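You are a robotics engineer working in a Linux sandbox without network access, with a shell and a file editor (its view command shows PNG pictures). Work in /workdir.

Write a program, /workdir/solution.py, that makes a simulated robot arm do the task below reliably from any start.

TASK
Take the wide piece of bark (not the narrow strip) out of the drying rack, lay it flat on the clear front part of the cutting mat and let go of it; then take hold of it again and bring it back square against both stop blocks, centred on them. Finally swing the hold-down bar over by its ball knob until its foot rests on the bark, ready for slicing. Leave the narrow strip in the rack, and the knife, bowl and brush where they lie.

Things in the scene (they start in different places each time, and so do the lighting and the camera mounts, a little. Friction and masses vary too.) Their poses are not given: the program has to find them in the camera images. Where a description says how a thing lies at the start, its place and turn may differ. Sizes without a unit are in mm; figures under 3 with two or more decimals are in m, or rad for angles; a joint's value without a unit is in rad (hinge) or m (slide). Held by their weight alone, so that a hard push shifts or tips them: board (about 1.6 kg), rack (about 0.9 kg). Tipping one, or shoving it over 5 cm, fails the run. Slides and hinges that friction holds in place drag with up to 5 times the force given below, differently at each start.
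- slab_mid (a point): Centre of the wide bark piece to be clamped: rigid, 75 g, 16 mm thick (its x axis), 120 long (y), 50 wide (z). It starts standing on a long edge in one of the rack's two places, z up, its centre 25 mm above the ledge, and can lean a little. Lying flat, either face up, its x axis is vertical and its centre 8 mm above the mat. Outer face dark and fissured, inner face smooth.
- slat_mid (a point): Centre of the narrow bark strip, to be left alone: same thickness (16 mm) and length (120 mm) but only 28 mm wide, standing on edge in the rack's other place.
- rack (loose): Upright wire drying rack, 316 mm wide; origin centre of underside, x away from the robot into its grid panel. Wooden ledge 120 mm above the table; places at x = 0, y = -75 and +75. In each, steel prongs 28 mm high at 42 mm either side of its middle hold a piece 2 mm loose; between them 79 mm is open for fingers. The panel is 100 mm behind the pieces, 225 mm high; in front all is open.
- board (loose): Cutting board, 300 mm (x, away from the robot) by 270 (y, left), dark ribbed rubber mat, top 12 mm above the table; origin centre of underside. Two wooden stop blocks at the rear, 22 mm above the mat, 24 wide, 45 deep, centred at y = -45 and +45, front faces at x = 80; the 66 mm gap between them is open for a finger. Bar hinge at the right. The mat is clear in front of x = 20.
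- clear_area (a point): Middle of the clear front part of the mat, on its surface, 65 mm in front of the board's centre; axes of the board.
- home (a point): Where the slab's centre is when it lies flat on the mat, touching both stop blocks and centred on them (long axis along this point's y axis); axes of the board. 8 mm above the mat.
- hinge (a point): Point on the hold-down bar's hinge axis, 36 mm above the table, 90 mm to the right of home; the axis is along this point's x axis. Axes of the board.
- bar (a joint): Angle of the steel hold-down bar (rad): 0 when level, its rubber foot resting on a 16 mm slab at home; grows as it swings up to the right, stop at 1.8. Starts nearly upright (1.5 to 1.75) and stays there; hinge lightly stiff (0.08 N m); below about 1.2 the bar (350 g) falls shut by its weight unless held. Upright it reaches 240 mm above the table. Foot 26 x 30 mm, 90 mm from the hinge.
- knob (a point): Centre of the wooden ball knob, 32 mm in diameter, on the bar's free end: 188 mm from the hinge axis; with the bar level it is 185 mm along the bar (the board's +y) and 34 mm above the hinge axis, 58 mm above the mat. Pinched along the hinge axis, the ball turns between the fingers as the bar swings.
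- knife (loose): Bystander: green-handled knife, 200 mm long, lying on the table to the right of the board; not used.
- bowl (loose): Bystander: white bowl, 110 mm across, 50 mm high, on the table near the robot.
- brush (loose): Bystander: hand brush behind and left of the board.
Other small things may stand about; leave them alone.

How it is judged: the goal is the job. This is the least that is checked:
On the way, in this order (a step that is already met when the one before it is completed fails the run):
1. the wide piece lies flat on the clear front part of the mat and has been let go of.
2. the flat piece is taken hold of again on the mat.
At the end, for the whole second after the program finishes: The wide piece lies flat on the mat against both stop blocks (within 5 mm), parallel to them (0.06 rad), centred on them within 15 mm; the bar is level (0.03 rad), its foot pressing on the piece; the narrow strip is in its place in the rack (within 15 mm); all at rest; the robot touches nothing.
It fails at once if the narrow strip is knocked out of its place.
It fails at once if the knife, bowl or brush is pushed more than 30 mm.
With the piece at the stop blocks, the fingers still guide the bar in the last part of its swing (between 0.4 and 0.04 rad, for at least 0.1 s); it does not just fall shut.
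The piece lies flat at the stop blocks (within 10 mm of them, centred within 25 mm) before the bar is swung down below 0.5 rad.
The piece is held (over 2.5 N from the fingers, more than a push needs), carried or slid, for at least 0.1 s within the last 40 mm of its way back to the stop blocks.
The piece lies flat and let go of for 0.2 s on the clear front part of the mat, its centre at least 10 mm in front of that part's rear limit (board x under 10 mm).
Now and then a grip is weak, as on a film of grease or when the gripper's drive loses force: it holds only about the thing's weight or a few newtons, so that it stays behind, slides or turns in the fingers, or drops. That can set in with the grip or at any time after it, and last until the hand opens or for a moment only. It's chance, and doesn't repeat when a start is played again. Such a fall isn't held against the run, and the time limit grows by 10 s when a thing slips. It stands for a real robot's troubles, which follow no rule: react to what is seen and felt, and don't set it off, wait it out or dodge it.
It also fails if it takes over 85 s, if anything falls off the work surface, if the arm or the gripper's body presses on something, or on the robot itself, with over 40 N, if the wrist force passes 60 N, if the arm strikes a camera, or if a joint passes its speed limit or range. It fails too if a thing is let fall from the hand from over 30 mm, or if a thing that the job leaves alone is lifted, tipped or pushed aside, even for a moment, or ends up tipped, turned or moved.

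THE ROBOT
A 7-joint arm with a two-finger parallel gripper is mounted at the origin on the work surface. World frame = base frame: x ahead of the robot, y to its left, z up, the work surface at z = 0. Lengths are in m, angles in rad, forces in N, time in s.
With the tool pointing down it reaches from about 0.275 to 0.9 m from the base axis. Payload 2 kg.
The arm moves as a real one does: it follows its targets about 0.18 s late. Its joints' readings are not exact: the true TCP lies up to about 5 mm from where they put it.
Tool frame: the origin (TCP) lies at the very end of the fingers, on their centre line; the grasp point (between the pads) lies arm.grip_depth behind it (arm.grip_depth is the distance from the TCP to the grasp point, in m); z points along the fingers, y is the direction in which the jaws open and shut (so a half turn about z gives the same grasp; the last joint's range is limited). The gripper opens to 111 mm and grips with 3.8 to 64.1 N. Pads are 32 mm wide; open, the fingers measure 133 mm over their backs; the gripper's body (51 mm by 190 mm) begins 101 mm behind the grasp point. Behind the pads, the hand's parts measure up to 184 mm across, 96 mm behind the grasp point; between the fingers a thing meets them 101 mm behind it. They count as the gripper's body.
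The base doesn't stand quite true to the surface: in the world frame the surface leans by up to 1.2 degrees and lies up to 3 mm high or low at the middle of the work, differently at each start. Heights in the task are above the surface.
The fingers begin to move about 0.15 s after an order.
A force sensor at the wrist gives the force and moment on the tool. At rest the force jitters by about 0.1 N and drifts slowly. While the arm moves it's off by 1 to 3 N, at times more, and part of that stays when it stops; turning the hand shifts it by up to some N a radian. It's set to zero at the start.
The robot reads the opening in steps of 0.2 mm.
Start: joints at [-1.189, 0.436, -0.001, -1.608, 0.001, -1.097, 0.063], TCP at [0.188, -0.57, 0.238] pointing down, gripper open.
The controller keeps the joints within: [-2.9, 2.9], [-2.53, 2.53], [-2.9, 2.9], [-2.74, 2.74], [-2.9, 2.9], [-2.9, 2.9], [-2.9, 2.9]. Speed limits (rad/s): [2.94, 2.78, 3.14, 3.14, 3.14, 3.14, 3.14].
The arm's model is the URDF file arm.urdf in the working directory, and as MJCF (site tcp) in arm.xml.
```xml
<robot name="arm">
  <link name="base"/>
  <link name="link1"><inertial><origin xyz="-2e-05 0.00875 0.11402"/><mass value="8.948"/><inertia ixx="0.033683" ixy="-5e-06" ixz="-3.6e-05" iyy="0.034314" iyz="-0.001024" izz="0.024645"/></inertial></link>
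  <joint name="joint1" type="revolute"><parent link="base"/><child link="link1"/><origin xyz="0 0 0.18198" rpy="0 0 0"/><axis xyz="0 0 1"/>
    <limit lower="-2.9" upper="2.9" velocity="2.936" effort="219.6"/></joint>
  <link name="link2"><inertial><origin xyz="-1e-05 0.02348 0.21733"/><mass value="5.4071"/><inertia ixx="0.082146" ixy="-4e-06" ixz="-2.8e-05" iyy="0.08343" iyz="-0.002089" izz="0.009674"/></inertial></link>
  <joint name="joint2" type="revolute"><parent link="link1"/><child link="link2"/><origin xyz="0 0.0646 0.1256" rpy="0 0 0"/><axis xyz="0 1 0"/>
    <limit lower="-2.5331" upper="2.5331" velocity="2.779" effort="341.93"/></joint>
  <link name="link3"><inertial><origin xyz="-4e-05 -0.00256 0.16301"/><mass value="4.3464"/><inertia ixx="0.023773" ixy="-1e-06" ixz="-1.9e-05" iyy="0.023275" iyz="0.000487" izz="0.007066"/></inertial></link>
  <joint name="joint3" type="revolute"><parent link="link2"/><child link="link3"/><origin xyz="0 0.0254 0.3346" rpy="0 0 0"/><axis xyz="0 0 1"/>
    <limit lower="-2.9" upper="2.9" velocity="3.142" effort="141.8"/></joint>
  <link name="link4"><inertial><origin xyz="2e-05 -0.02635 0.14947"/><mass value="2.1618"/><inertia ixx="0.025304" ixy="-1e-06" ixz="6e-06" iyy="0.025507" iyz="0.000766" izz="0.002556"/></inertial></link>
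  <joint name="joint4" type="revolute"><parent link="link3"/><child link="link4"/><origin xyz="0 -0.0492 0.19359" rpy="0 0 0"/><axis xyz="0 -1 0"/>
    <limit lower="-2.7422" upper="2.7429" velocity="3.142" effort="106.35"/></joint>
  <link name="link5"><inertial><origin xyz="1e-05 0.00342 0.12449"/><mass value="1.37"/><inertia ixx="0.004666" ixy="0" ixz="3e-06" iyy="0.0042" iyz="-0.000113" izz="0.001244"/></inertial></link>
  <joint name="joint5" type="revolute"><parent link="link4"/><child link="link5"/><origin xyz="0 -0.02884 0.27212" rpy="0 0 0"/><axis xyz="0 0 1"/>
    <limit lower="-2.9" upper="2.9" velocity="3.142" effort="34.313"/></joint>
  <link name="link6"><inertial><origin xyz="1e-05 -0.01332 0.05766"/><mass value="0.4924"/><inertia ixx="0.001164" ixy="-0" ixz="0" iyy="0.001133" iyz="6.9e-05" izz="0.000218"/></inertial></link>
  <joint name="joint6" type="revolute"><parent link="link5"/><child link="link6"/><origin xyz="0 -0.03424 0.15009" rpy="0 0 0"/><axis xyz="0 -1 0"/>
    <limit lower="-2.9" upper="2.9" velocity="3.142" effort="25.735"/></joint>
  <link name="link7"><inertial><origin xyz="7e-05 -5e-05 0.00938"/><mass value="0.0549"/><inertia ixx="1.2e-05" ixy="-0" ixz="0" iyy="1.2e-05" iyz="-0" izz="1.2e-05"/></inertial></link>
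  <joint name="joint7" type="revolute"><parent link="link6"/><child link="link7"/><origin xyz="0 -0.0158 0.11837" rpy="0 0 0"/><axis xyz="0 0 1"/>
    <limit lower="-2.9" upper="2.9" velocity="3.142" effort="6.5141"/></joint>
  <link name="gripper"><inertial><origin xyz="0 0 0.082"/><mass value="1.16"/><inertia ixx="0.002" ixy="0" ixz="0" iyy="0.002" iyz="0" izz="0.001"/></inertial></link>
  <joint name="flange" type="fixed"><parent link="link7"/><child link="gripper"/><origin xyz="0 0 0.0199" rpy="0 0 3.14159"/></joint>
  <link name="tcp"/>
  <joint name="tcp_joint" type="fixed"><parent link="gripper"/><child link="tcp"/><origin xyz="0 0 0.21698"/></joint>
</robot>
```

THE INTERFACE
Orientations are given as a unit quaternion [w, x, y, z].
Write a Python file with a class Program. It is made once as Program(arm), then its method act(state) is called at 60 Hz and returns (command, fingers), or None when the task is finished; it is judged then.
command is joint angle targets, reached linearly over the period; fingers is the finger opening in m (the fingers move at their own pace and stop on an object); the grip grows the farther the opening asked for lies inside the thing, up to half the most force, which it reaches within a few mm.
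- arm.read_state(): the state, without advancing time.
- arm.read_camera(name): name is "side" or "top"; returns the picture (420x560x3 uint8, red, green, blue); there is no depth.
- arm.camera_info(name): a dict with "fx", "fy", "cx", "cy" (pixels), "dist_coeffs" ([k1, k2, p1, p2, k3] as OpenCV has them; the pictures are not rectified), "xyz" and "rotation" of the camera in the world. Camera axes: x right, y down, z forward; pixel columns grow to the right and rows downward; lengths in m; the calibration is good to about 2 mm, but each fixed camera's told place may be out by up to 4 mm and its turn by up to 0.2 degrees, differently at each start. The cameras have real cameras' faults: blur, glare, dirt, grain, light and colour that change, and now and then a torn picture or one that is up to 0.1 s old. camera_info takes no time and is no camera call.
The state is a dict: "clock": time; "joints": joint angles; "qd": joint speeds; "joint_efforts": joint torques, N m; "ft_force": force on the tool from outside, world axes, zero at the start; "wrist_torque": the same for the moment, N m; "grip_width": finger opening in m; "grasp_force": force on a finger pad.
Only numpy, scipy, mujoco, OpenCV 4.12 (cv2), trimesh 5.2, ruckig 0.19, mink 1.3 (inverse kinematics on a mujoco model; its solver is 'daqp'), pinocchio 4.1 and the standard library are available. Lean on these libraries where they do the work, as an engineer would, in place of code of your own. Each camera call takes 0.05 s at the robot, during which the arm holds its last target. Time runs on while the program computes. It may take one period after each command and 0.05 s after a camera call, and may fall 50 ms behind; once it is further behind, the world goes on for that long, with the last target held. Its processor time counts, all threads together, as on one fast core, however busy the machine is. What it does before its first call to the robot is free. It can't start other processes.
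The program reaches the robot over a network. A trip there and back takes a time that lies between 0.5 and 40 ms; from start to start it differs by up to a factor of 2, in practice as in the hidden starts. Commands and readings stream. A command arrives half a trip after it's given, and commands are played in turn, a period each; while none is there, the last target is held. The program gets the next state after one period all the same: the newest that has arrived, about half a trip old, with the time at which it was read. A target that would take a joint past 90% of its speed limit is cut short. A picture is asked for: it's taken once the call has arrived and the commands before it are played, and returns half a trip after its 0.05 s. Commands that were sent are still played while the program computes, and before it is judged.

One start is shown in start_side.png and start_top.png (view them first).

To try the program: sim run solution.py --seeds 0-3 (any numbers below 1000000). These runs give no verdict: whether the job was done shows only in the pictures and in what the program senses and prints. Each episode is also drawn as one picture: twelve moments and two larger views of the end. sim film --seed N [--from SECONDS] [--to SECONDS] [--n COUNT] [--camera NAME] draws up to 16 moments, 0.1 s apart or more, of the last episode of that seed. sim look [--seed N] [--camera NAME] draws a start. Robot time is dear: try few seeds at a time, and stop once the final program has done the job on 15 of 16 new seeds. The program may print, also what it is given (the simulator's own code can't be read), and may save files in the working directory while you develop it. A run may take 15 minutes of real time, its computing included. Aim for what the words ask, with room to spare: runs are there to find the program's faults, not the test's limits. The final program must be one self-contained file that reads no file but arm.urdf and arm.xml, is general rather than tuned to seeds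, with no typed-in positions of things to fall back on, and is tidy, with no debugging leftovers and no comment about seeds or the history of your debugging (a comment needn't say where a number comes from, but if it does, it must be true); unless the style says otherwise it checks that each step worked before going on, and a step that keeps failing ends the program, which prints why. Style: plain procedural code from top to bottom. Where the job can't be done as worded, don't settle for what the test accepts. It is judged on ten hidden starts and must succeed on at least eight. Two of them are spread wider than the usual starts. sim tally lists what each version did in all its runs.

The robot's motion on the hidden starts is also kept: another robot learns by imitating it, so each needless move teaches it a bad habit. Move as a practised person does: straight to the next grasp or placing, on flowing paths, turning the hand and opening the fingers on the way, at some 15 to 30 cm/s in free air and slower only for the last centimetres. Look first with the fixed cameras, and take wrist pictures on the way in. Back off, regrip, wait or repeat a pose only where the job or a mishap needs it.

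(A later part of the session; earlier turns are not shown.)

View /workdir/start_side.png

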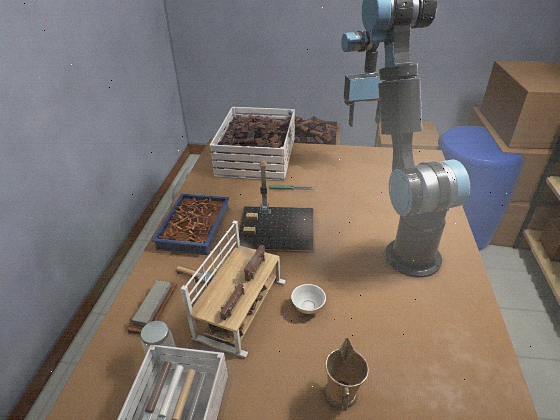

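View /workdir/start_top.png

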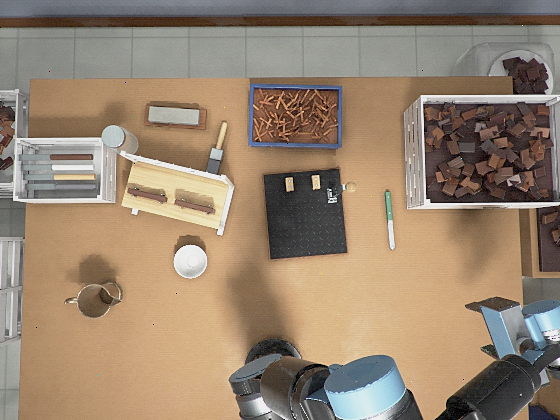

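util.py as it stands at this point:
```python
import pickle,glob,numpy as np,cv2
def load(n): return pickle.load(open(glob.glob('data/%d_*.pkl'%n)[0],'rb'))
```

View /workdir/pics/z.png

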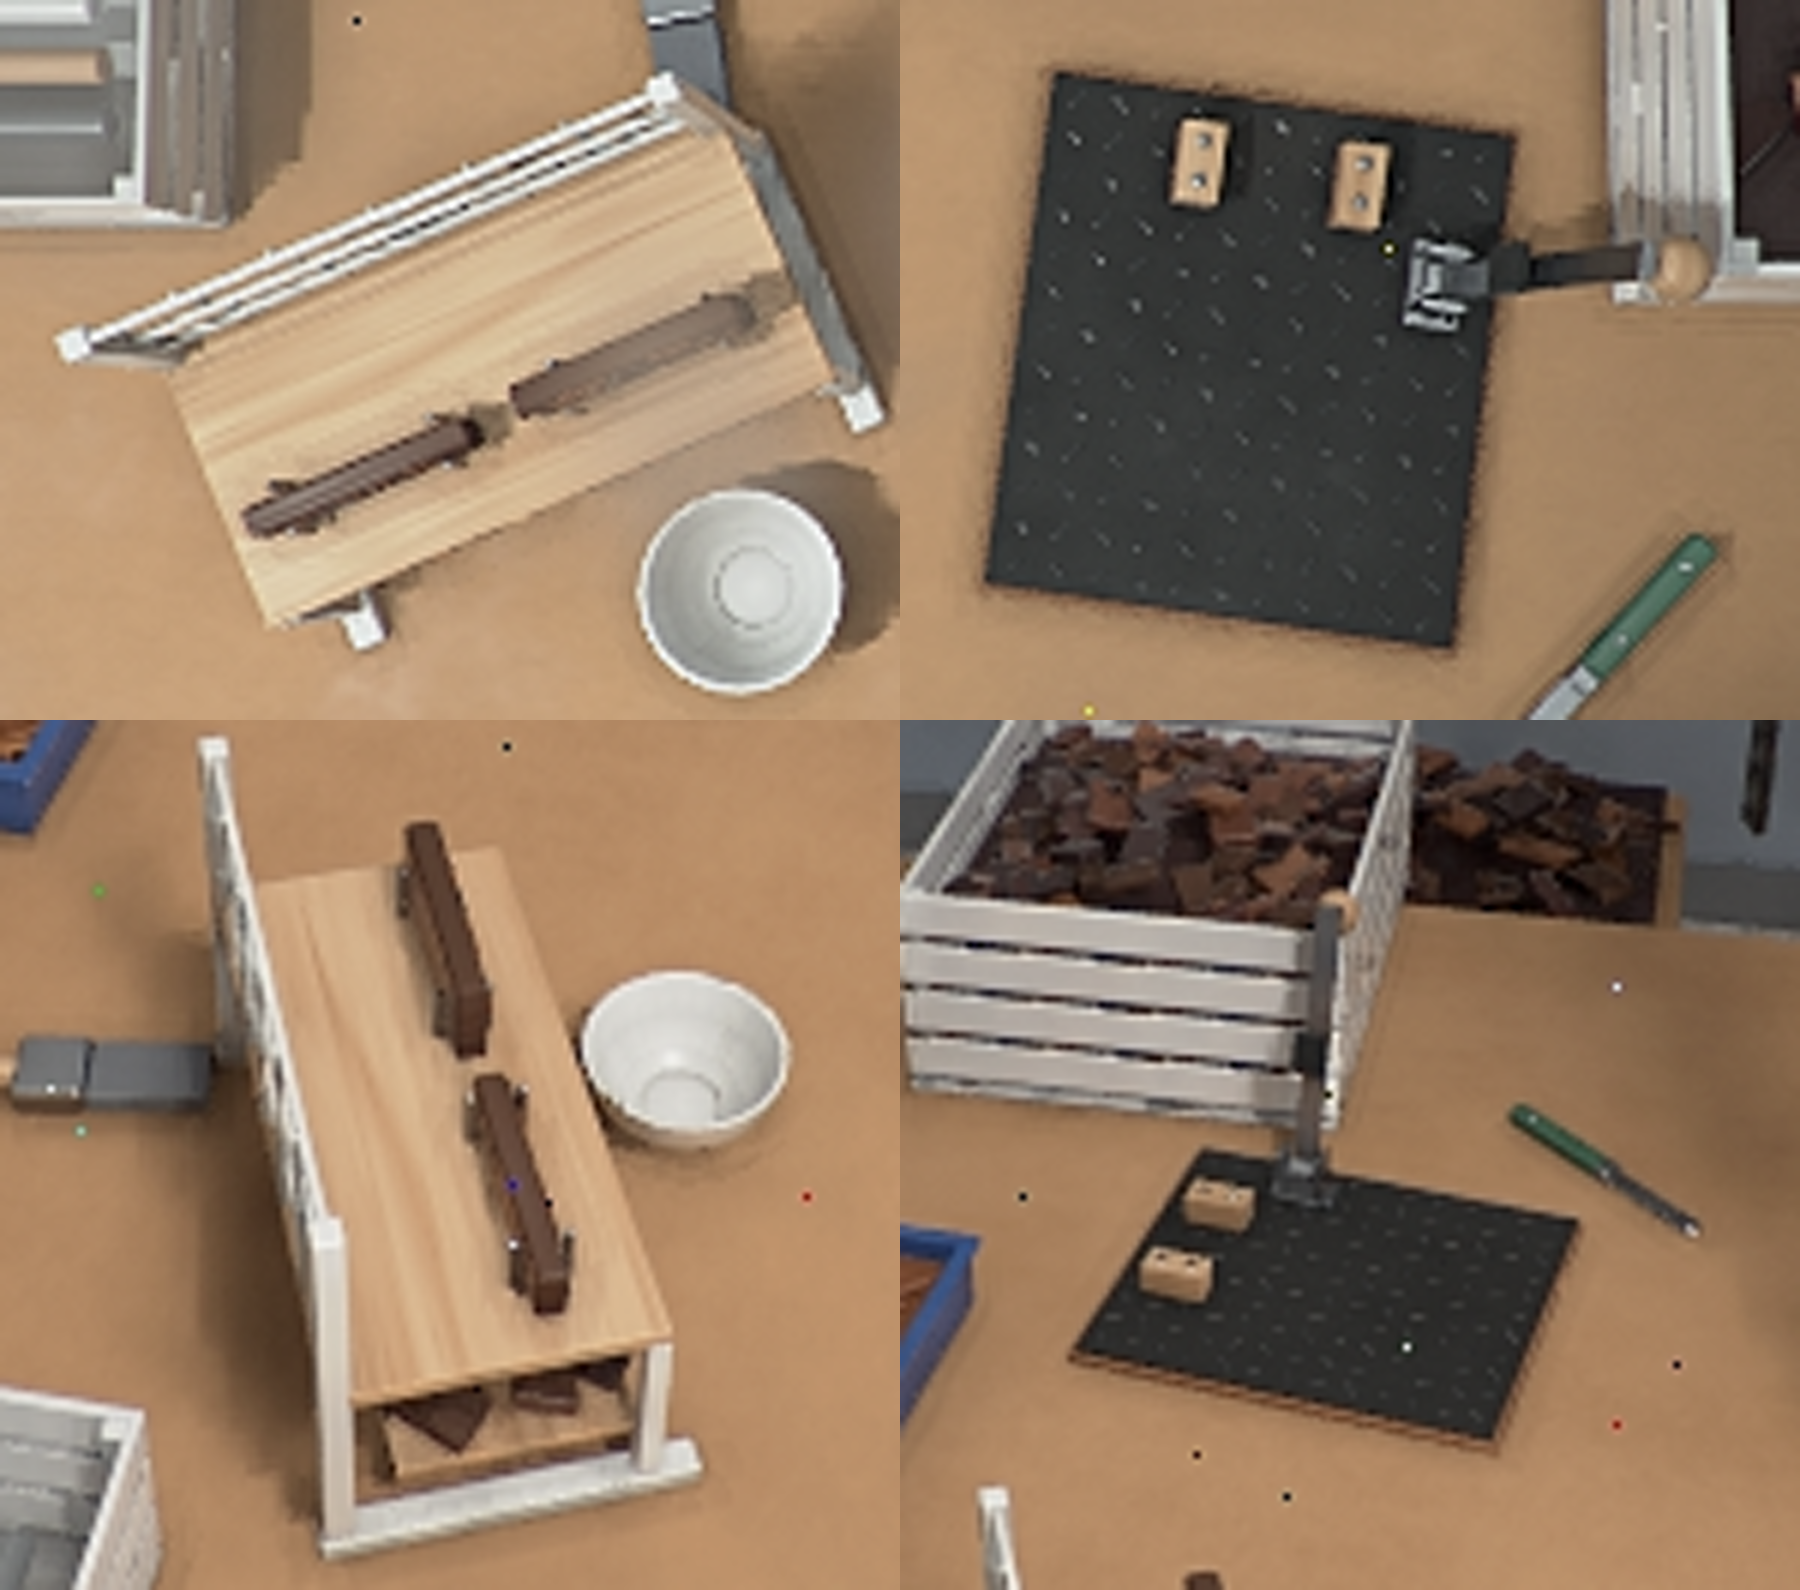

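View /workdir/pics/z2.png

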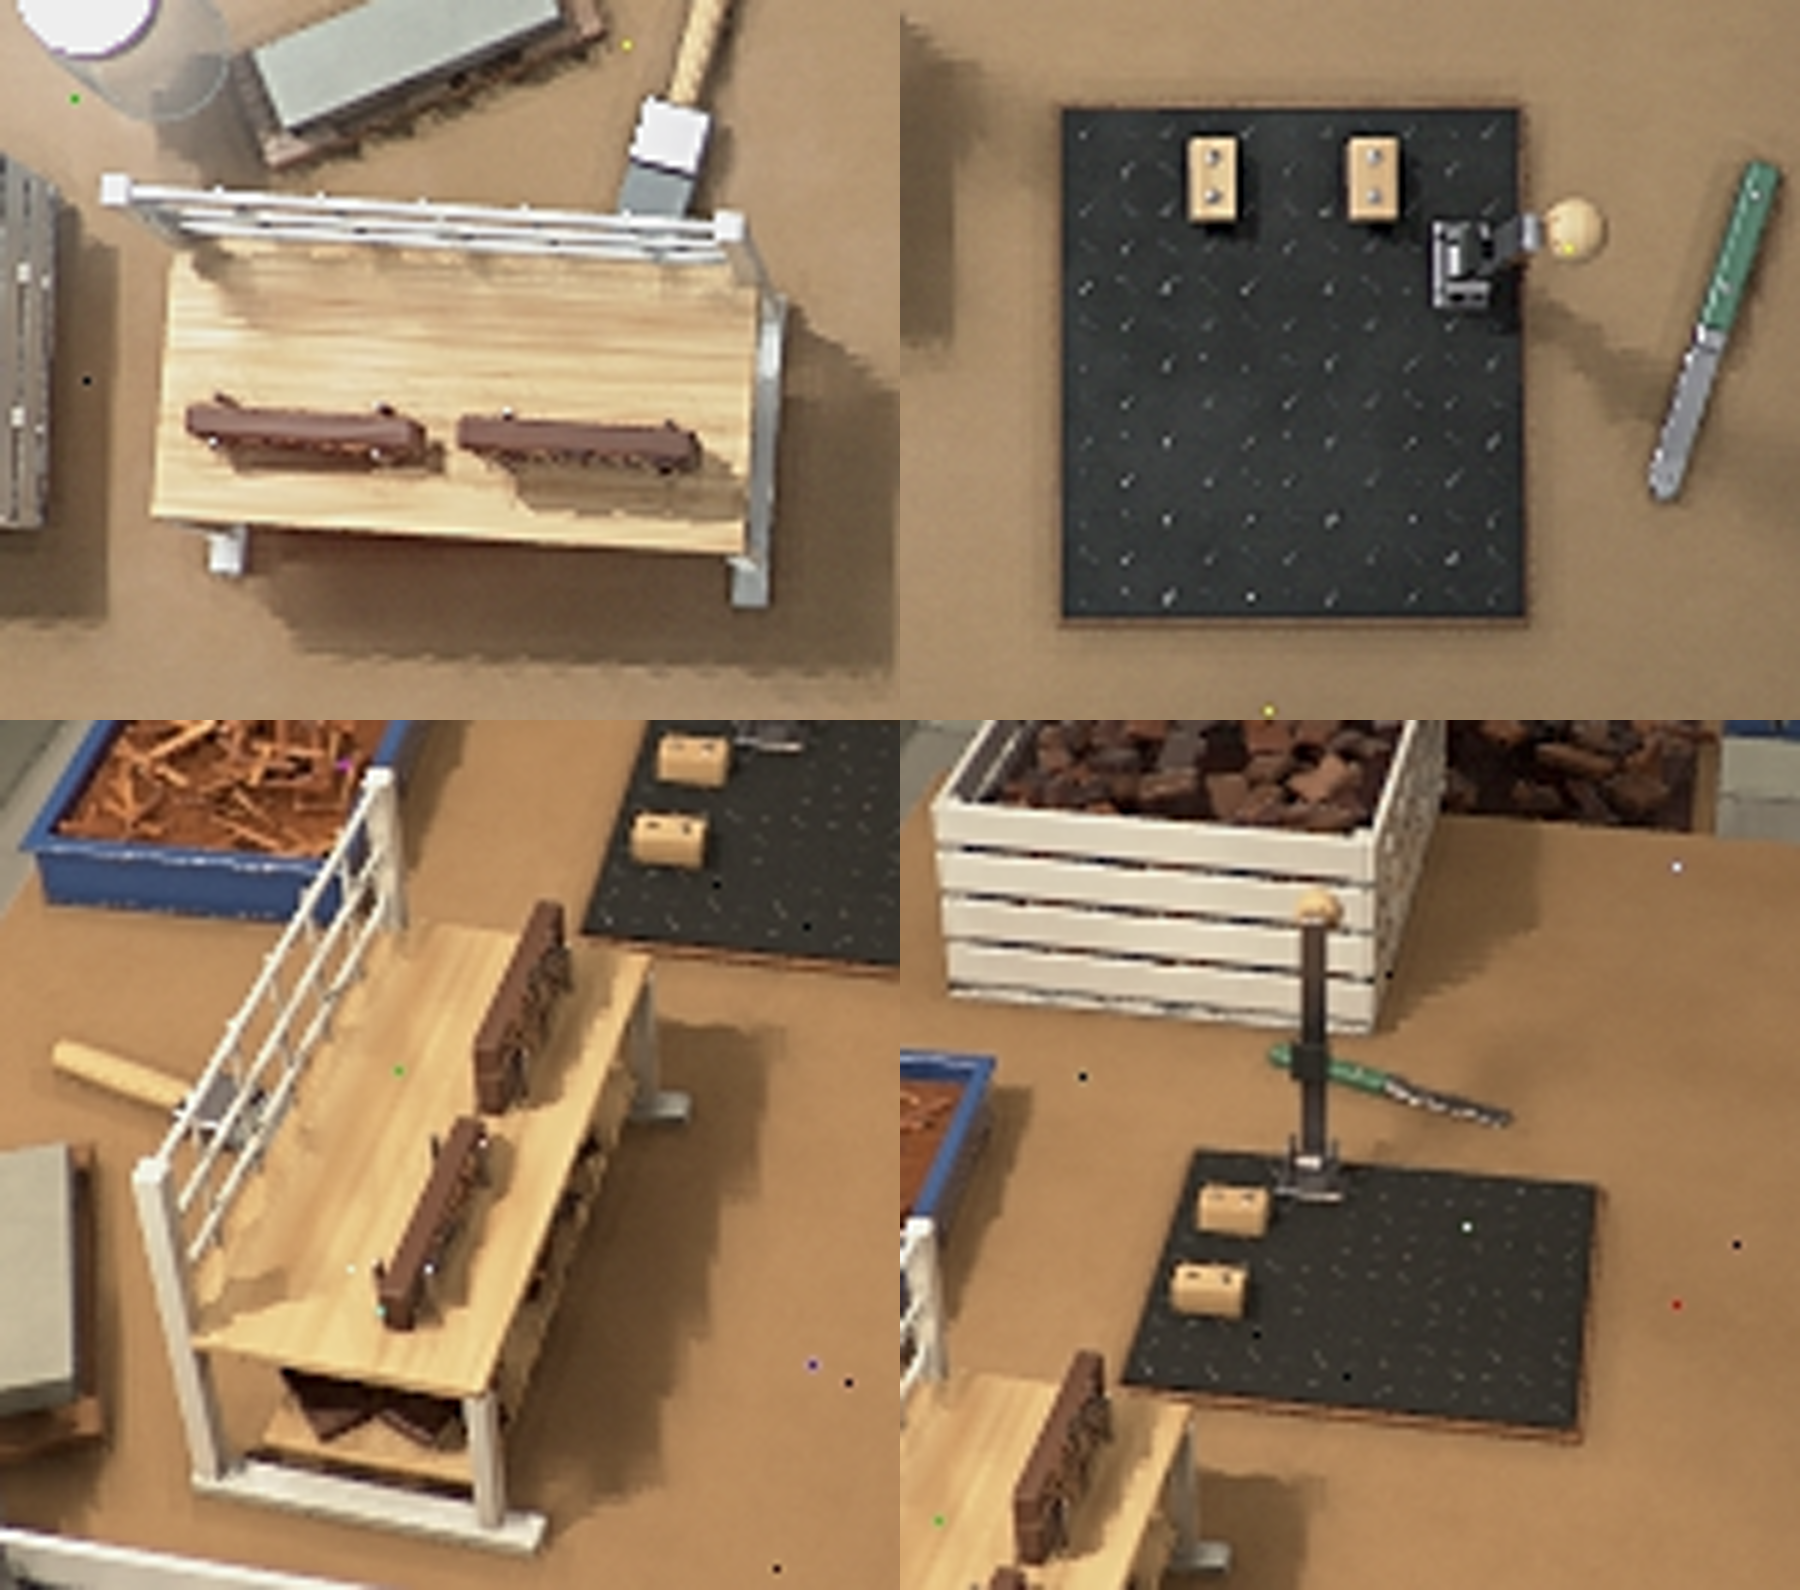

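```bash
cd /workdir; cat > vis.py <<'E'
import itertools
import cv2
import numpy as np
from scipy.optimize import least_squares
from scipy.spatial.transform import Rotation

cv2.setNumThreads(1)
THICK, LENGTH, WIDE, NARROW = 0.016, 0.120, 0.050, 0.028
LEDGE, PLACES = 0.120, (-0.075, 0.075)
MAT = 0.012
CORNERS = np.array(list(itertools.product((-0.5, 0.5), repeat=3)))

def frame(x, y, z, yaw=0.0, pitch=0.0):
    c, s, cp, sp = np.cos(yaw), np.sin(yaw), np.cos(pitch), np.sin(pitch)
    return np.array([[c*cp, -s, c*sp, x], [s*cp, c, s*sp, y], [-sp, 0, cp, z], [0, 0, 0, 1]])

def apply(T, p):
    return np.asarray(p) @ T[:3, :3].T + T[:3, 3]

def box(T, centre, size):
    return apply(T, CORNERS*size + centre)

def make_view(info, pics):
    K = np.array([[info['fx'], 0, info['cx']], [0, info['fy'], info['cy']], [0, 0, 1]])
    rgb = cv2.undistort(np.median(pics, 0).astype(np.float32), K, np.asarray(info['dist_coeffs']))
    R = Rotation.from_quat(np.roll(info['rotation'], -1)).as_matrix()
    log = np.log(cv2.GaussianBlur(rgb, (0, 0), 0.6) + 20)
    return dict(P=K @ np.c_[R.T, -R.T @ info['xyz']], eye=np.array(info['xyz']), rgb=rgb, light=cv2.GaussianBlur(rgb[..., :2].mean(2),(0,0),0.6),
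                log=log[..., :2].mean(2), shift=np.zeros(2))

def project(view, pts):
    h = pts @ view['P'][:, :3].T + view['P'][:, 3]
    return h[..., :2]/h[..., 2:] + view['shift']

def sample(img, uv):
    uv = uv.astype(np.float32)
    return cv2.remap(img, uv[..., 0], uv[..., 1], cv2.INTER_LINEAR, borderMode=cv2.BORDER_REPLICATE)

CELL=0.005
def search(view, z, patches, half, yaws):
    gx, gy = np.meshgrid(np.arange(0.05, 1.0, CELL), np.arange(-0.65, 0.85, CELL), indexing='ij')
    plan = sample(view['log'], project(view, np.dstack([gx, gy, np.full_like(gx, z)])))
    n = int(np.hypot(*half)/CELL)
    u, v = np.meshgrid(*[np.arange(-n, n+1)*CELL]*2, indexing='ij')
    best = (-1,)
    for yaw in yaws:
        x, y = u*np.cos(yaw)+v*np.sin(yaw), v*np.cos(yaw)-u*np.sin(yaw)
        mask = ((abs(x) < half[0]) & (abs(y) < half[1])).astype(np.float32)
        t = np.ones_like(mask)
        for cx, cy, sx, sy, val in patches:
            cover = np.clip((sx/2-abs(x-cx))/CELL+.5, 0, 1)*np.clip((sy/2-abs(y-cy))/CELL+.5, 0, 1)
            t += (cover*(val-t)).astype(np.float32)
        t = (t-np.average(t, weights=mask))*mask
        t /= np.linalg.norm(t)
        corr = lambda a, b: cv2.matchTemplate(a, b.astype(np.float32), cv2.TM_CCORR)
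        p = plan-plan.mean()
        var = corr(p*p, mask)-corr(p, mask)**2/mask.sum()
        score = corr(p, t)/np.sqrt(var+0.003*mask.sum())
        i, j = np.unravel_index(score.argmax(), score.shape)
        best = max(best, (score[i, j], gx[i+n, 0], gy[0, j+n], yaw))
    return best
BOARD_P=[(0,0,.3,.27,0),(.1025,.045,.045,.024,1),(.1025,-.045,.045,.024,1)]
RACK_P=[(0,y,.018,.12,0) for y in PLACES]
E
cat > t1.py <<'E'
from util import *; from vis import *; import time
out=[]
for i in range(16):
    d=load(i); v=make_view(d['top_info'],d['top'][:3]); t=time.time()
    b=search(v,MAT,BOARD_P,(.17,.155),np.arange(-.7,.71,.07)); r=search(v,.15,RACK_P,(.045,.15),np.arange(-1,1.01,.05))
    print(i,np.round(b,3),np.round(r,3),round(time.time()-t,2))
    T=frame(r[1],r[2],LEDGE,r[3]); 
    gx,gy=np.meshgrid(np.arange(.13,-.09,-.001),np.arange(.19,-.19,-.001),indexing='ij')
    out.append(sample(v['rgb'],project(v,apply(T,np.dstack([gx,gy,gx*0])))))
cv2.imwrite('pics/z.png',np.vstack([np.hstack(out[k*4:k*4+4]) for k in range(4)])[...,::-1])
E
python t1.py
```

View /workdir/pics/z.png

```text
0 [ 0.899  0.505 -0.255 -0.14 ] [0.746 0.455 0.34  0.4  ] 0.21
1 [ 0.832  0.52  -0.18   0.14 ] [0.677 0.515 0.23  0.1  ] 0.21
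2 [ 0.842  0.585 -0.19  -0.14 ] [0.776 0.44  0.16  0.   ] 0.2
3 [ 0.881  0.48  -0.15   0.   ] [ 0.676  0.59   0.265 -0.05 ] 0.21
4 [ 0.905  0.49  -0.16   0.07 ] [ 0.645  0.47   0.305 -0.4  ] 0.21
5 [ 0.847  0.525 -0.185 -0.07 ] [0.698 0.42  0.31  0.45 ] 0.21
6 [ 0.907  0.59  -0.125 -0.07 ] [0.809 0.595 0.255 0.1  ] 0.21
7 [ 0.875  0.495 -0.195 -0.07 ] [ 0.685  0.56   0.16  -0.2  ] 0.21
8 [ 0.876  0.55  -0.11   0.07 ] [ 0.824  0.505  0.245 -0.25 ] 0.21
9 [ 0.881  0.49  -0.115  0.07 ] [ 0.736  0.58   0.275 -0.5  ] 0.21
10 [ 0.873  0.475 -0.19  -0.14 ] [0.798 0.41  0.285 0.1  ] 0.17
11 [ 0.87   0.515 -0.12  -0.07 ] [0.762 0.48  0.265 0.1  ] 0.19
12 [ 0.759  0.55  -0.255 -0.14 ] [0.728 0.46  0.365 0.3  ] 0.16
13 [ 0.897  0.505 -0.13   0.07 ] [0.751 0.6   0.305 0.05 ] 0.22
14 [ 0.834  0.56  -0.17   0.07 ] [ 0.631  0.41   0.265 -0.35 ] 0.16
15 [ 0.855  0.575 -0.07   0.07 ] [0.779 0.615 0.315 0.25 ] 0.17
[ WARN:0@4.655] global loadsave.cpp:1063 imwrite_ Unsupported depth image for selected encoder is fallbacked to CV_8U.
```

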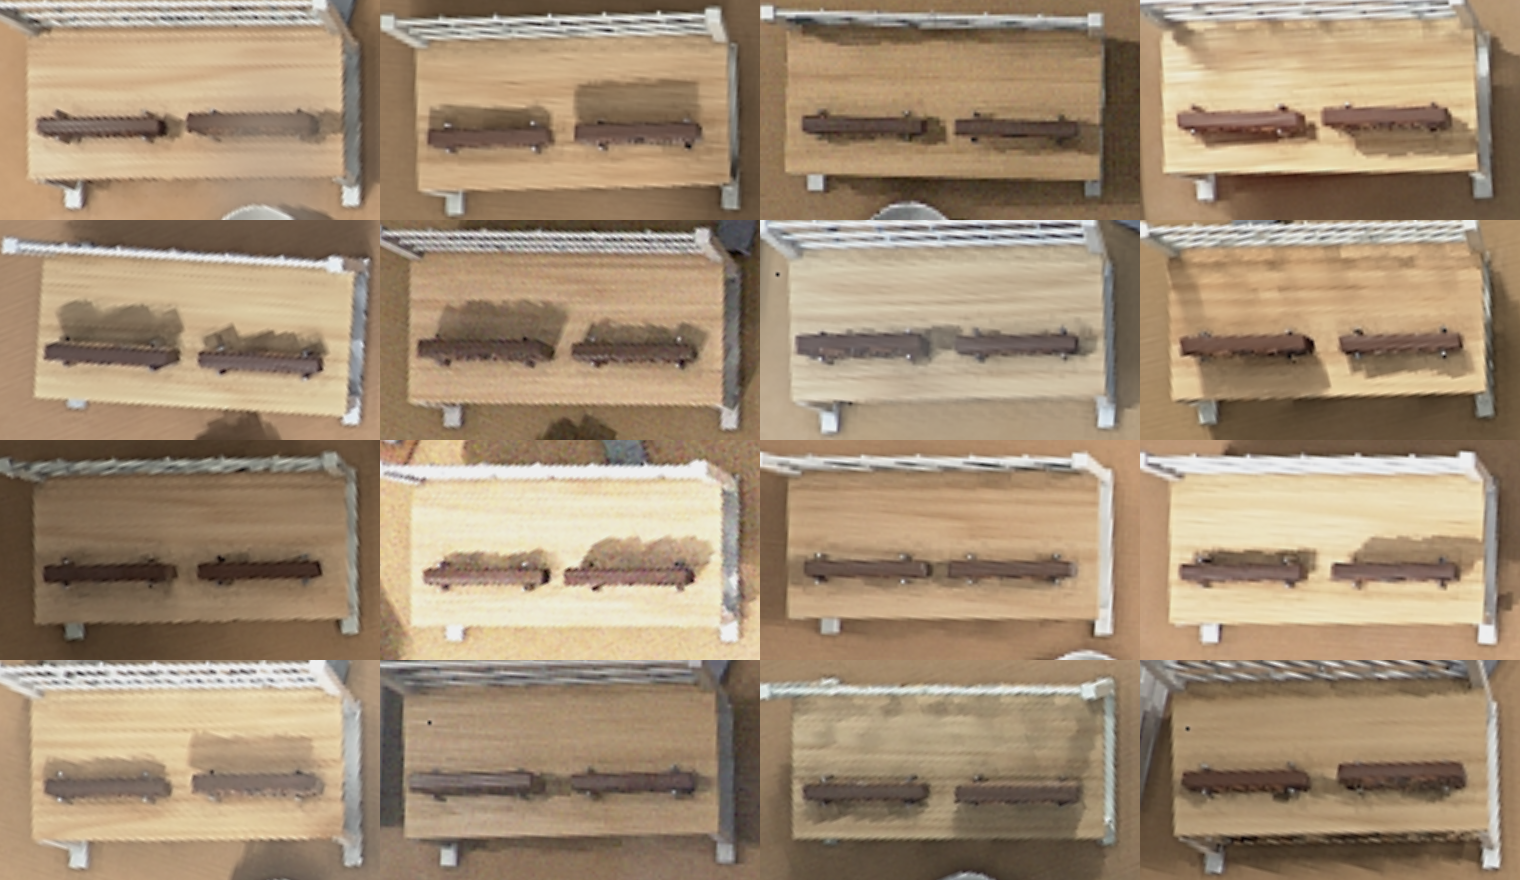

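```bash
cd /workdir; cat >> vis.py <<'E'

def outline(view, solids, step=2.0):
    """Points on the visible outlines: (solid, corner a, corner b, fraction, pixel, outward normal)."""
    pix = project(view, solids)
    hulls = [cv2.convexHull(p.astype(np.float32), returnPoints=False).ravel() for p in pix]
    depth = np.linalg.norm(solids.mean(1)-view['eye'], axis=1)
    rows = []
    for k, hull in enumerate(hulls):
        for a, b in zip(hull, np.roll(hull, -1)):
            d = pix[k, b]-pix[k, a]
            n = max(1, int(np.hypot(*d)/step), ) 
            if np.hypot(*d) < 2: continue
            n = min(n, 14)
            nrm = np.array([d[1], -d[0]])/np.hypot(*d)
            if nrm @ (pix[k, a]-pix[k].mean(0)) < 0: nrm = -nrm
            for f in (np.arange(n)+1)/(n+1):
                rows.append((k, a, b, f, *(pix[k, a]+f*d), *nrm))
    return np.array(rows)

def edge_points(view, solids, looks, reach):
    rows = outline(view, solids)
    k = rows[:, 0].astype(int)
    offs = np.arange(-reach, reach+0.01, 0.25)
    uv = rows[:, None, 4:6]+offs[:, None]*rows[:, None, 6:8]
    nrm = rows[:, None, 6:8]
    tan = nrm[..., ::-1]*[1, -1]
    slope = np.zeros(uv.shape[:2])
    for s, (ch, sign) in enumerate(looks):
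        m = k == s
        if m.any():
            slope[m] = sign*sum(sample(view[ch], uv[m]+.7*nrm[m]+t*tan[m])-sample(view[ch], uv[m]-.7*nrm[m]+t*tan[m]) for t in (-.7, .7))/2
    best = (slope*np.exp(-0.5*(offs/reach)**2)).argmax(1)
    inner = np.clip(best, 1, len(offs)-2)
    i = np.arange(len(rows))
    lo, mid, hi = slope[i, inner-1], slope[i, inner], slope[i, inner+1]
    off = offs[inner]+0.25*np.clip((hi-lo)/(2*np.maximum(2*mid-lo-hi, 1e-6)), -1, 1)
    typical = np.array([max(np.percentile(mid[k == s], 70), 1e-3) if (k == s).any() else 1 for s in range(len(solids))])
    w = np.clip(mid/typical[k], 0, 1)*(best == inner)
    return dict(k=k, a=rows[:, 1].astype(int), b=rows[:, 2].astype(int), f=rows[:, 3:4], normal=rows[:, 6:8],
                found=rows[:, 4:6]+off[:, None]*rows[:, 6:8], weight=w, at=rows[:,4:6], here=slope[:, len(offs)//2])

def fit(views, model, looks, x0, sigma, reaches):
    x0, sigma = np.array(x0, float), np.array(sigma, float)
    z = np.zeros(len(x0))
    for reach in reaches:
        solids, shifts = model(x0+z*sigma)
        for v, s in zip(views, shifts): v['shift'] = s
        edges = [edge_points(v, solids, looks, reach) for v in views]
        def misfit(z):
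            solids, shifts = model(x0+z*sigma)
            out = []
            for v, e, s in zip(views, edges, shifts):
                v['shift'] = s
                p = solids[e['k'], e['a']]*(1-e['f'])+solids[e['k'], e['b']]*e['f']
                r = ((project(v, p)-e['found'])*e['normal']).sum(1)
                c = reach/4
                out.append(e['weight']*np.sign(r)*c*np.sqrt(np.log1p((r/c)**2))/0.6)
            return np.concatenate(out+[z])
        z = least_squares(misfit, z, max_nfev=5).x
    x = x0+z*sigma
    solids, shifts = model(x)
    for v, s in zip(views, shifts): v['shift'] = s
    return x, [edge_points(v, solids, looks, 1.5) for v in views]

def surface(x):
    T = np.eye(4); T[0,2]=-x[1]; T[1,2]=-x[2]; T[2,0]=x[1]; T[2,1]=x[2]; T[2,3]=x[0]-x[1]*0.5-x[2]*0.05
    return T
def scene(x, heights):
    S = surface(x)
    B = S @ frame(x[3], x[4], MAT, x[5]); R = S @ frame(x[6], x[7], LEDGE, x[8])
    P = [R @ frame(0, PLACES[i]+x[9+2*i], 0, 0, x[10+2*i]) @ frame(0, 0, heights[i]/2) for i in (0, 1)]
    return B, R, P
def scene_model(x, heights, ms=(0.296,0.266)):
    B, R, P = scene(x, heights)
    return np.array([box(B, (0,0,0), (*ms,0))]+[box(B, (.1025, y, .011), (.045,.024,.022)) for y in (-.045,.045)]
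       +[box(p, 0, (THICK, LENGTH, h)) for p, h in zip(P, heights)]), x[13:17].reshape(2,2)
LOOKS=[('light',1),('light',-1),('light',-1),('log',1),('log',1)]
E
cat > t2.py <<'E'
from util import *; from vis import *; import time
np.set_printoptions(linewidth=200,suppress=True,precision=1)
out=[]
for i in range(16):
    d=load(i); V=[make_view(d[c+'_info'],d[c][:3]) for c in('top','side')]; v=V[0]
    b=search(v,MAT,BOARD_P,(.17,.155),np.arange(-.7,.71,.07)); r=search(v,.15,RACK_P,(.045,.15),np.arange(-1,1.01,.05))
    x0=[0,0,0,*b[1:],*r[1:],0,0,0,0,0,0,0,0]; sg=[.002,.009,.009,.02,.02,.1,.02,.02,.1,.004,.04,.004,.04,.8,.8,.8,.8]
    res=[];t=time.time()
    for H in ((WIDE,NARROW),(NARROW,WIDE)):
        x,E=fit(V,lambda x:scene_model(x,H),LOOKS,x0,sg,(4,3,2,1.5))
        res.append((sum(e['here'][e['k']>2].mean() for e in E),x,H,E))
    t=time.time()-t
    sc=[r_[0] for r_ in res]; _,x,H,E=max(res,key=lambda r:r[0])
    x2,_=fit(V,lambda x:scene_model(x,x[17:19],x[19:21]),LOOKS,[*x0,.039,.039,.296,.266],sg+[.02,.02,.003,.003],(5,4,3,2,1.5))
    print(i,np.array(sc)*100,x[:3]*1e3,x[9:13]*1e3,x[13:],x2[17:]*1e3,round(t,2))
    sol,sh=scene_model(x,H); row=[]
    for v,s in zip(V,sh):
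        v['shift']=s
        c=project(v,sol[3:].mean((0,1))).astype(int)-[55,55]
        im=cv2.resize(v['rgb'][c[1]:c[1]+110,c[0]:c[0]+110].astype(np.uint8),None,fx=4,fy=4,interpolation=cv2.INTER_CUBIC)
        for s_ in sol:
            cv2.polylines(im,[(cv2.convexHull(((project(v,s_)-c+.5)*4-.5).astype(np.float32))*16).astype(int)],True,(0,255,0),1,cv2.LINE_AA,4)
        row.append(im)
    out.append(row[1])
cv2.imwrite('pics/z.png',np.vstack([np.hstack(out[k*4:k*4+4]) for k in range(4)])[...,::-1])
E
OMP_NUM_THREADS=1 python t2.py
```

View /workdir/pics/z.png

```text
0 [59.5 43.7] [-1.6 -4.6 21.7] [-0.8  6.   1.1  3. ] [-0.7 -0.9  0.9 -0.1] [ 51.4  30.7 292.8 264.6] 0.2
1 [30.2 35.3] [-2.8 -5.7 12.1] [ 0.6 45.8 -0.4  3.4] [-0.3  0.6 -0.6 -0.2] [ 49.9  40.4 290.8 263.4] 0.27
2 [50.7 47.6] [-2.8 -6.7 17.8] [-0.9  5.4  1.2 19.1] [-0.1  0.3 -0.2  0.4] [ 46.2  22.7 291.2 262.3] 0.21
3 [50.2 31.3] [-2.4  6.2  5.6] [ 1.9 -1.  -1.6 12.8] [-0.4 -0.2  0.2  0. ] [ 45.7  25.1 291.1 263.3] 0.26
4 [38.5 46.9] [-1.9 -4.  11. ] [  3.  -34.6  -3.2 -19.6] [-1.1  0.2  0.1 -0.8] [ 26.   43.8 290.6 263.4] 0.19
5 [30.5 43. ] [-2.9 -6.2  6.8] [ 3.6 48.2 -3.5 15.9] [-0.4  0.8  0.  -0.4] [ 24.7  46.4 291.3 263. ] 0.19
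6 [52.6 57.2] [-2.3 -3.1 22.1] [  1.2   5.6  -1.  -14.8] [-0.6  0.1 -0.1  0. ] [ 29.8  44.4 291.6 263.1] 0.17
7 [41.8 52. ] [-2.2  2.3 19.7] [ 0.7  0.3 -0.6 -5.6] [-0.5  0.5 -0.4 -0.2] [ 26.   46.  291.4 263.7] 0.18
8 [51.9 67.7] [-2.4 -1.8  5.3] [  2.8 -36.4  -2.9 -25. ] [-0.9 -0.8  0.6 -0.5] [ 22.6  42.4 290.4 262.4] 0.28
9 [52.8 38.7] [-5.2 -2.7 -2.9] [  2.5 -42.3  -2.3 -35.9] [ 0.1 -0.8  0.3  1.4] [ 44.9  21.6 291.2 263.3] 0.27
10 [34.7 38.4] [-2.1  1.2 -0.9] [ 2.  32.6 -1.8 20.9] [-0.2  0.1 -0.2 -0.7] [ 49.1  37.8 290.6 262.2] 0.27
11 [40.5 40.8] [-3.  -7.1 17.5] [-0.7 35.   1.   1.4] [-0.3 -0.2  0.2  0.5] [ 41.3  23.7 290.5 262. ] 0.46
12 [37.7 29.6] [-2.5 -2.3 -0.2] [-0.8 17.3  0.8  5.2] [ 0.   1.3 -1.  -0.1] [ 43.9  21.2 293.2 264.9] 0.3
13 [47.3 55.3] [-2.5 -3.   9.4] [ 0.8  4.9 -0.5  5.9] [-0.6 -0.7  0.9  0.1] [ 25.   44.2 291.3 263.6] 0.22
14 [43.4 30.4] [-1.9  3.5  2.5] [ -1.2  31.7   1.3 -12.7] [-0.7  0.7 -0.5 -0.6] [ 45.1  23.3 290.9 264.1] 0.27
15 [52.7 44.4] [-2.2 -5.3 21.5] [-1.5  4.7  1.5  4.8] [-0.5 -0.2  0.5  0.3] [ 46.9  29.9 289.9 262. ] 0.18
```

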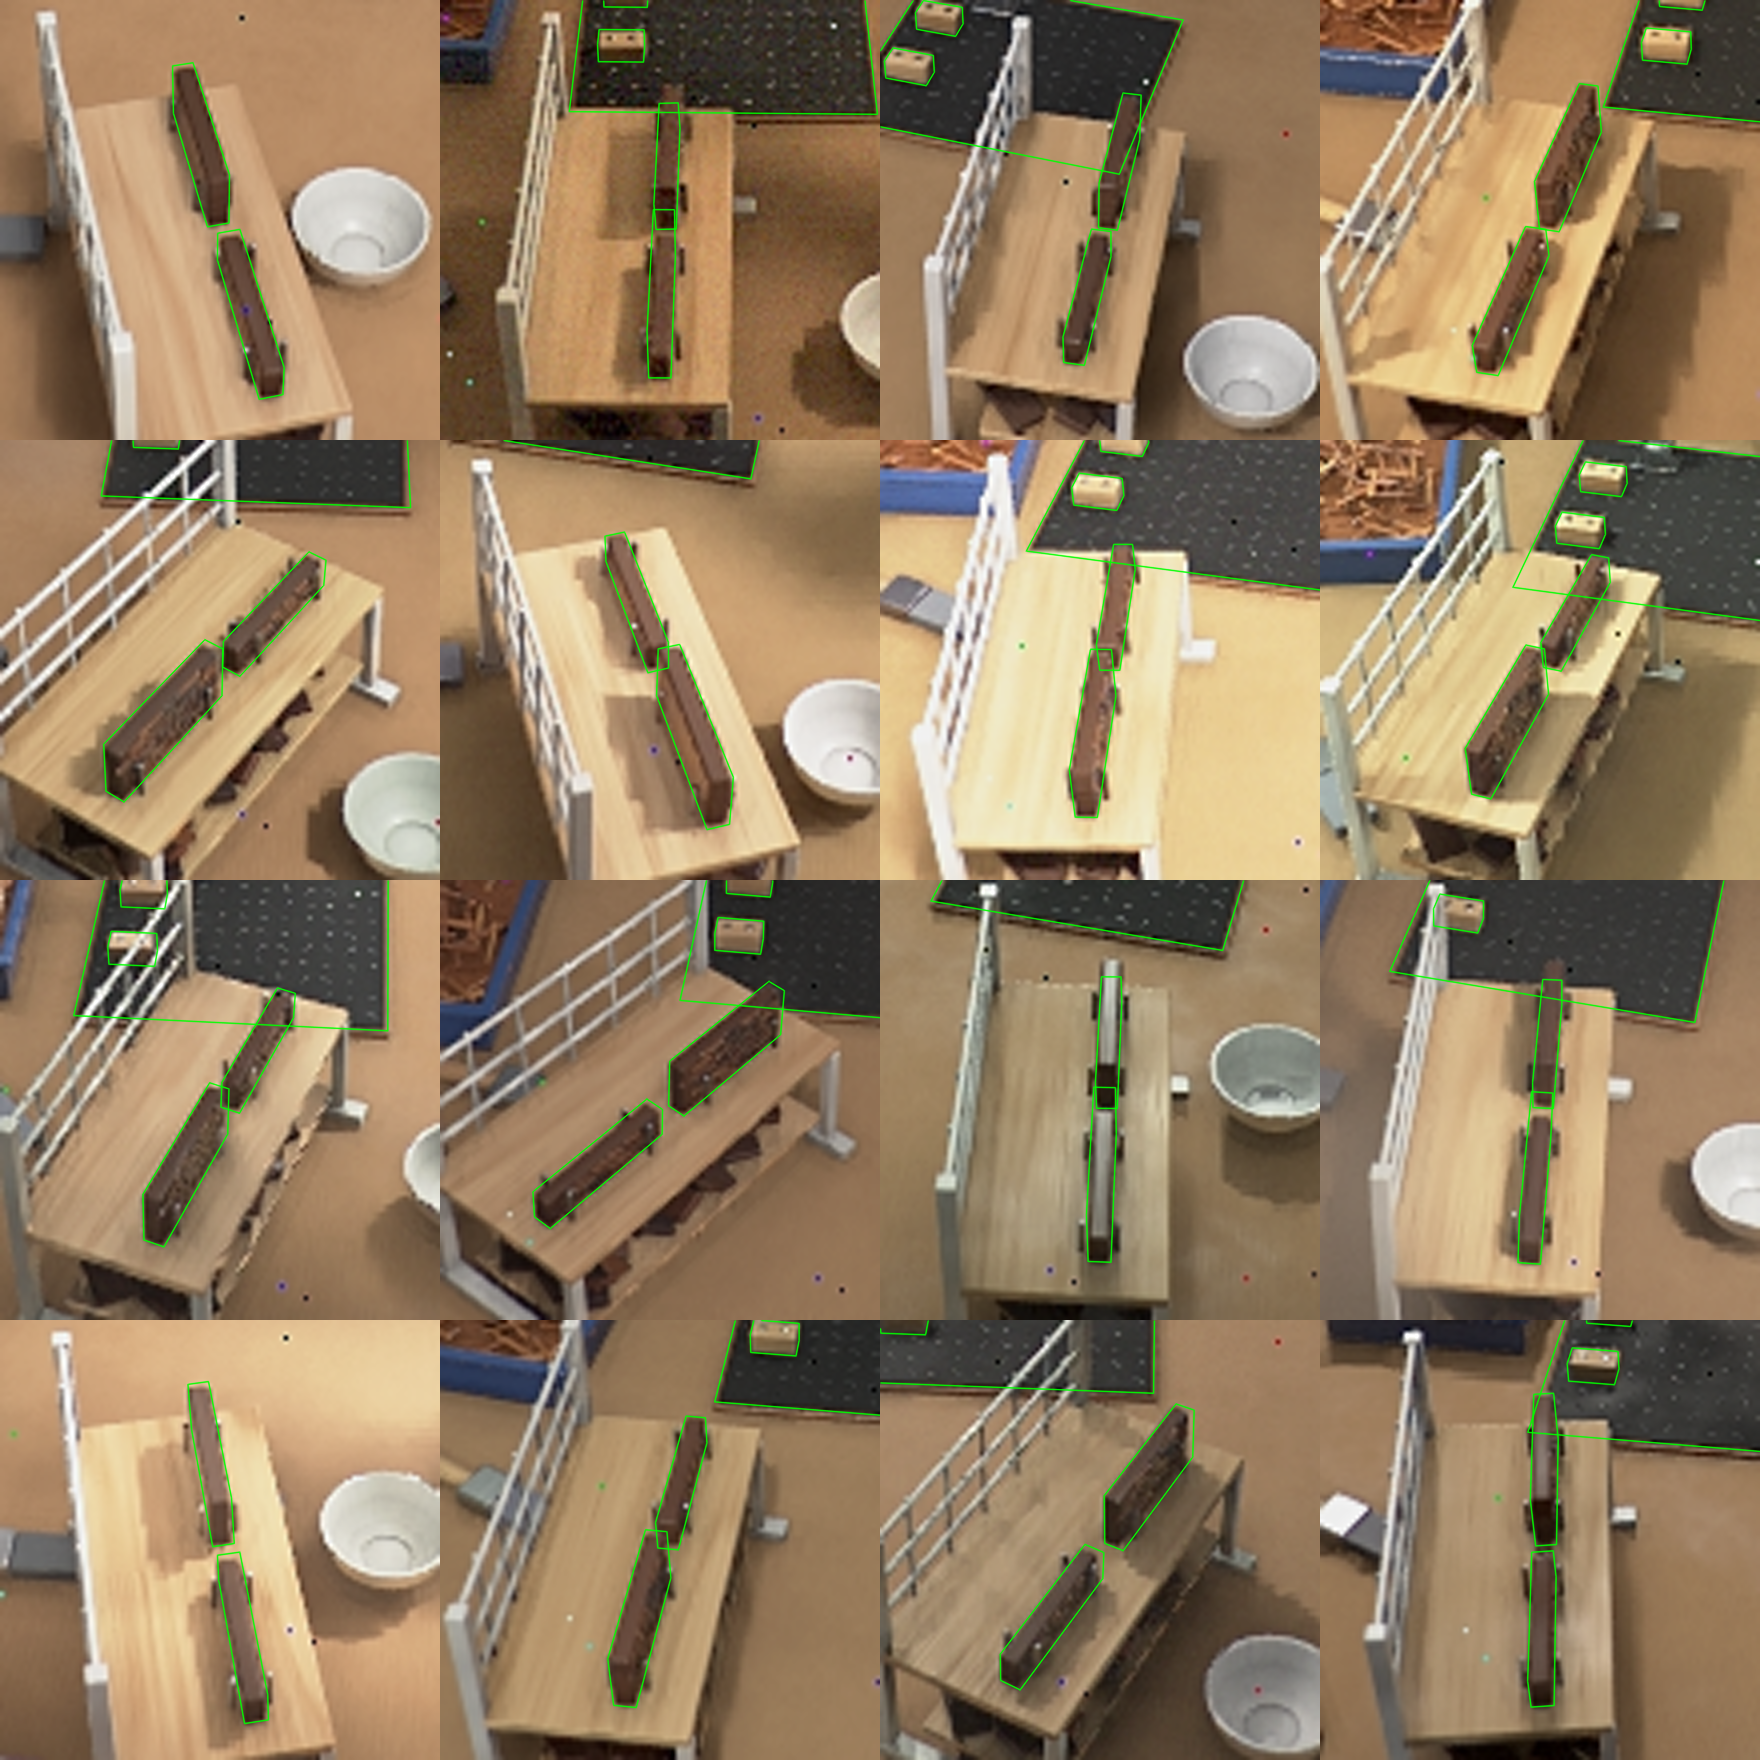

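```bash
cd /workdir; python - <<'E'
s=open('vis.py').read()
s=s.replace("""    x0, sigma = np.array(x0, float), np.array(sigma, float)
""","""    x0, sigma = np.array(x0, float), np.array(sigma, float)
    signs=np.array([l[1] for l in looks])
""")
s=s.replace("*e['normal']).sum(1)\n","*e['normal']).sum(1)-signs[e['k']]*(x0+z*sigma)[17+(v is views[1])]\n")
s=s.replace("('log',1),('log',1)]","('light',1),('light',1)]").replace("ms=(0.296,0.266)","ms=(0.294,0.264)")
s+='''
from scipy.spatial import cKDTree
def silhouette(view, solids):
    m = np.zeros(view['light'].shape, np.uint8)
    for p in project(view, solids):
        cv2.fillConvexPoly(m, cv2.convexHull(np.round(p*16).astype(np.int32)), 255, cv2.LINE_AA, 4)
    return cv2.erode(m, np.array([[0,1,0],[1,1,1],[0,1,0]],np.uint8))/510+m/510
def prefer(view, a, b):
    both, either = np.minimum(a, b), np.maximum(a, b)
    ring = (cv2.dilate(either, np.ones((15, 15))) > .5) & (cv2.dilate(either, np.ones((3, 3))) < .1)
    disputed = abs(a-b) > .3
    def colour(m):
        c = np.log(view['rgb'][m]+20); g=c.mean(1, keepdims=True)
        return np.c_[g, 2*(c-g)]
    near = [cKDTree(colour(m)).query(colour(disputed), 4)[0].mean(1)+.02 for m in (both > .9, ring)]
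    return ((near[1]-near[0])/(near[1]+near[0])) @ (a-b)[disputed]
'''
open('vis.py','w').write(s)
E
cat > t2.py <<'E'
from util import *; from vis import *; import time
np.set_printoptions(linewidth=200,suppress=True,precision=1)
out=[]
for i in range(16):
    d=load(i); V=[make_view(d[c+'_info'],d[c][:3]) for c in('top','side')]; v=V[0]
    b=search(v,MAT,BOARD_P,(.17,.155),np.arange(-.7,.71,.07)); r=search(v,.15,RACK_P,(.045,.15),np.arange(-1,1.01,.05))
    x0=[0,0,0,*b[1:],*r[1:],0,0,0,0,0,0,0,0,0,0]; sg=[.002,.009,.009,.02,.02,.1,.02,.02,.1,.004,.03,.004,.03,.8,.8,.8,.8,.4,.4]
    res=[];t=time.time();M=[]
    for H in ((WIDE,NARROW),(NARROW,WIDE)):
        x,E=fit(V,lambda x:scene_model(x,H),LOOKS,x0,sg,(5,3,2,1.5))
        M.append([silhouette(v,scene_model(x,H)[0][3:]) for v in V])
        res.append((x,H))
    sc=[prefer(v,M[0][k],M[1][k]) for k,v in enumerate(V)]
    t=time.time()-t
    x,H=res[int(sum(sc)<0)]
    x2,_=fit(V,lambda x:scene_model(x,x[19:21],x[21:23]),LOOKS,[*x,*H,.294,.264],sg+[.01,.01,.003,.003],(2,1.5))
    print(i,'far' if i not in (4,5,6,7,8,13) else 'near',np.array(sc),x[:3]*1e3,x[9:13]*1e3,x[13:],x2[19:]*1e3,round(t,2))
E
OMP_NUM_THREADS=1 python t2.py
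```

```text
0 far [ 19.6 114.4] [-0.5 -2.8 17.9] [-0.3 -0.4  0.6 -1.1] [-0.6 -1.3  0.7  0.1 -0.1  0. ] [ 49.   26.5 292.  263.6] 0.27
1 far [8.8 5.6] [-2.5 -8.4  5.5] [ 0.7 35.3 -0.6 10.8] [-0.2  0.5 -0.6 -0.   0.   0.1] [ 49.6  25.4 290.5 262.7] 0.21
2 far [ 2.9 23.5] [-2.2 -5.1 14.1] [-0.8 15.6  1.1 20.5] [ 0.1  0.2 -0.4  0.4  0.1  0.1] [ 48.   23.4 291.2 262.4] 0.21
3 far [42.7 89.3] [-1.3  7.2  3.2] [ 1.9  0.8 -1.5  7. ] [-0.3 -0.3 -0.1  0.   0.1  0.2] [ 47.1  24.9 291.2 263.4] 0.21
4 near [  -8.5 -160.3] [-0.9 -6.4  6.1] [  3.2 -16.7  -3.3  -1.9] [-0.8  0.5  0.  -0.6  0.1  0.2] [ 27.7  46.  290.8 263.3] 0.22
5 near [ -20.1 -104.4] [-1.9 -8.8  2.5] [ 3.6 29.5 -3.5  6.9] [-0.1  0.7  0.1 -0.2  0.1  0.1] [ 26.5  48.4 291.4 262.8] 0.21
6 near [ -7.3 -37.9] [-1.4 -1.9 18. ] [ 0.8 16.3 -0.7  1. ] [-0.4 -0.  -0.3  0.1  0.   0.1] [ 27.6  46.4 291.5 262.8] 0.23
7 near [ -4.4 -70.1] [-0.8  2.4 14.6] [ 0.8  8.6 -0.7  2.2] [-0.2  0.6 -0.6 -0.   0.1  0.2] [ 27.3  47.5 291.3 263.5] 0.28
8 near [ -5.4 -80.7] [ -1.8 -10.1   0.5] [ 2.5 24.1 -2.6 14.2] [-0.7 -0.6  0.5 -0.5  0.   0.3] [ 26.   46.8 291.2 262.3] 0.22
9 far [ 12.4 217.2] [-3.5 -4.6 -7.4] [  2.5 -16.2  -2.3  -6. ] [ 0.4 -0.7  0.1  1.5  0.2  0.2] [ 47.5  24.5 291.6 263.6] 0.23
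10 far [10.6  5.8] [-2.2  0.2 -4.2] [ 2.1 17.2 -1.9 35.6] [-0.1  0.2 -0.4 -0.6 -0.   0.1] [ 49.7  28.8 290.1 261.6] 0.2
11 far [8.6 8.7] [ -2.7 -10.4  11.7] [-1.2 26.3  1.5 11.7] [-0.1 -0.1  0.1  0.6  0.2  0.1] [ 48.6  24.2 290.8 262.3] 0.27
12 far [21.4 32.2] [-1.5  0.4 -3.9] [-0.6  9.8  0.6  0. ] [ 0.3  1.2 -1.1  0.1 -0.   0.1] [ 45.1  22.6 292.4 263.7] 0.27
13 near [ -5.8 -39.2] [-1.7 -6.3  1.8] [ 0.4 19.1 -0.1 17. ] [-0.3 -0.7  0.9  0.2  0.   0.1] [ 26.4  45.9 291.3 263.3] 0.26
14 far [ 9.9 93.4] [-0.1 -2.1 -4.9] [-1.2 27.   1.3  4.4] [-0.4  1.  -0.6 -0.4  0.1  0.4] [ 47.3  26.5 291.8 264. ] 0.27
15 far [13.6 13.3] [-2.  -5.4 17.4] [-1.9 24.5  2.  28.6] [-0.3 -0.2  0.5  0.4  0.2  0.1] [ 47.   27.8 290.3 262.5] 0.27
```

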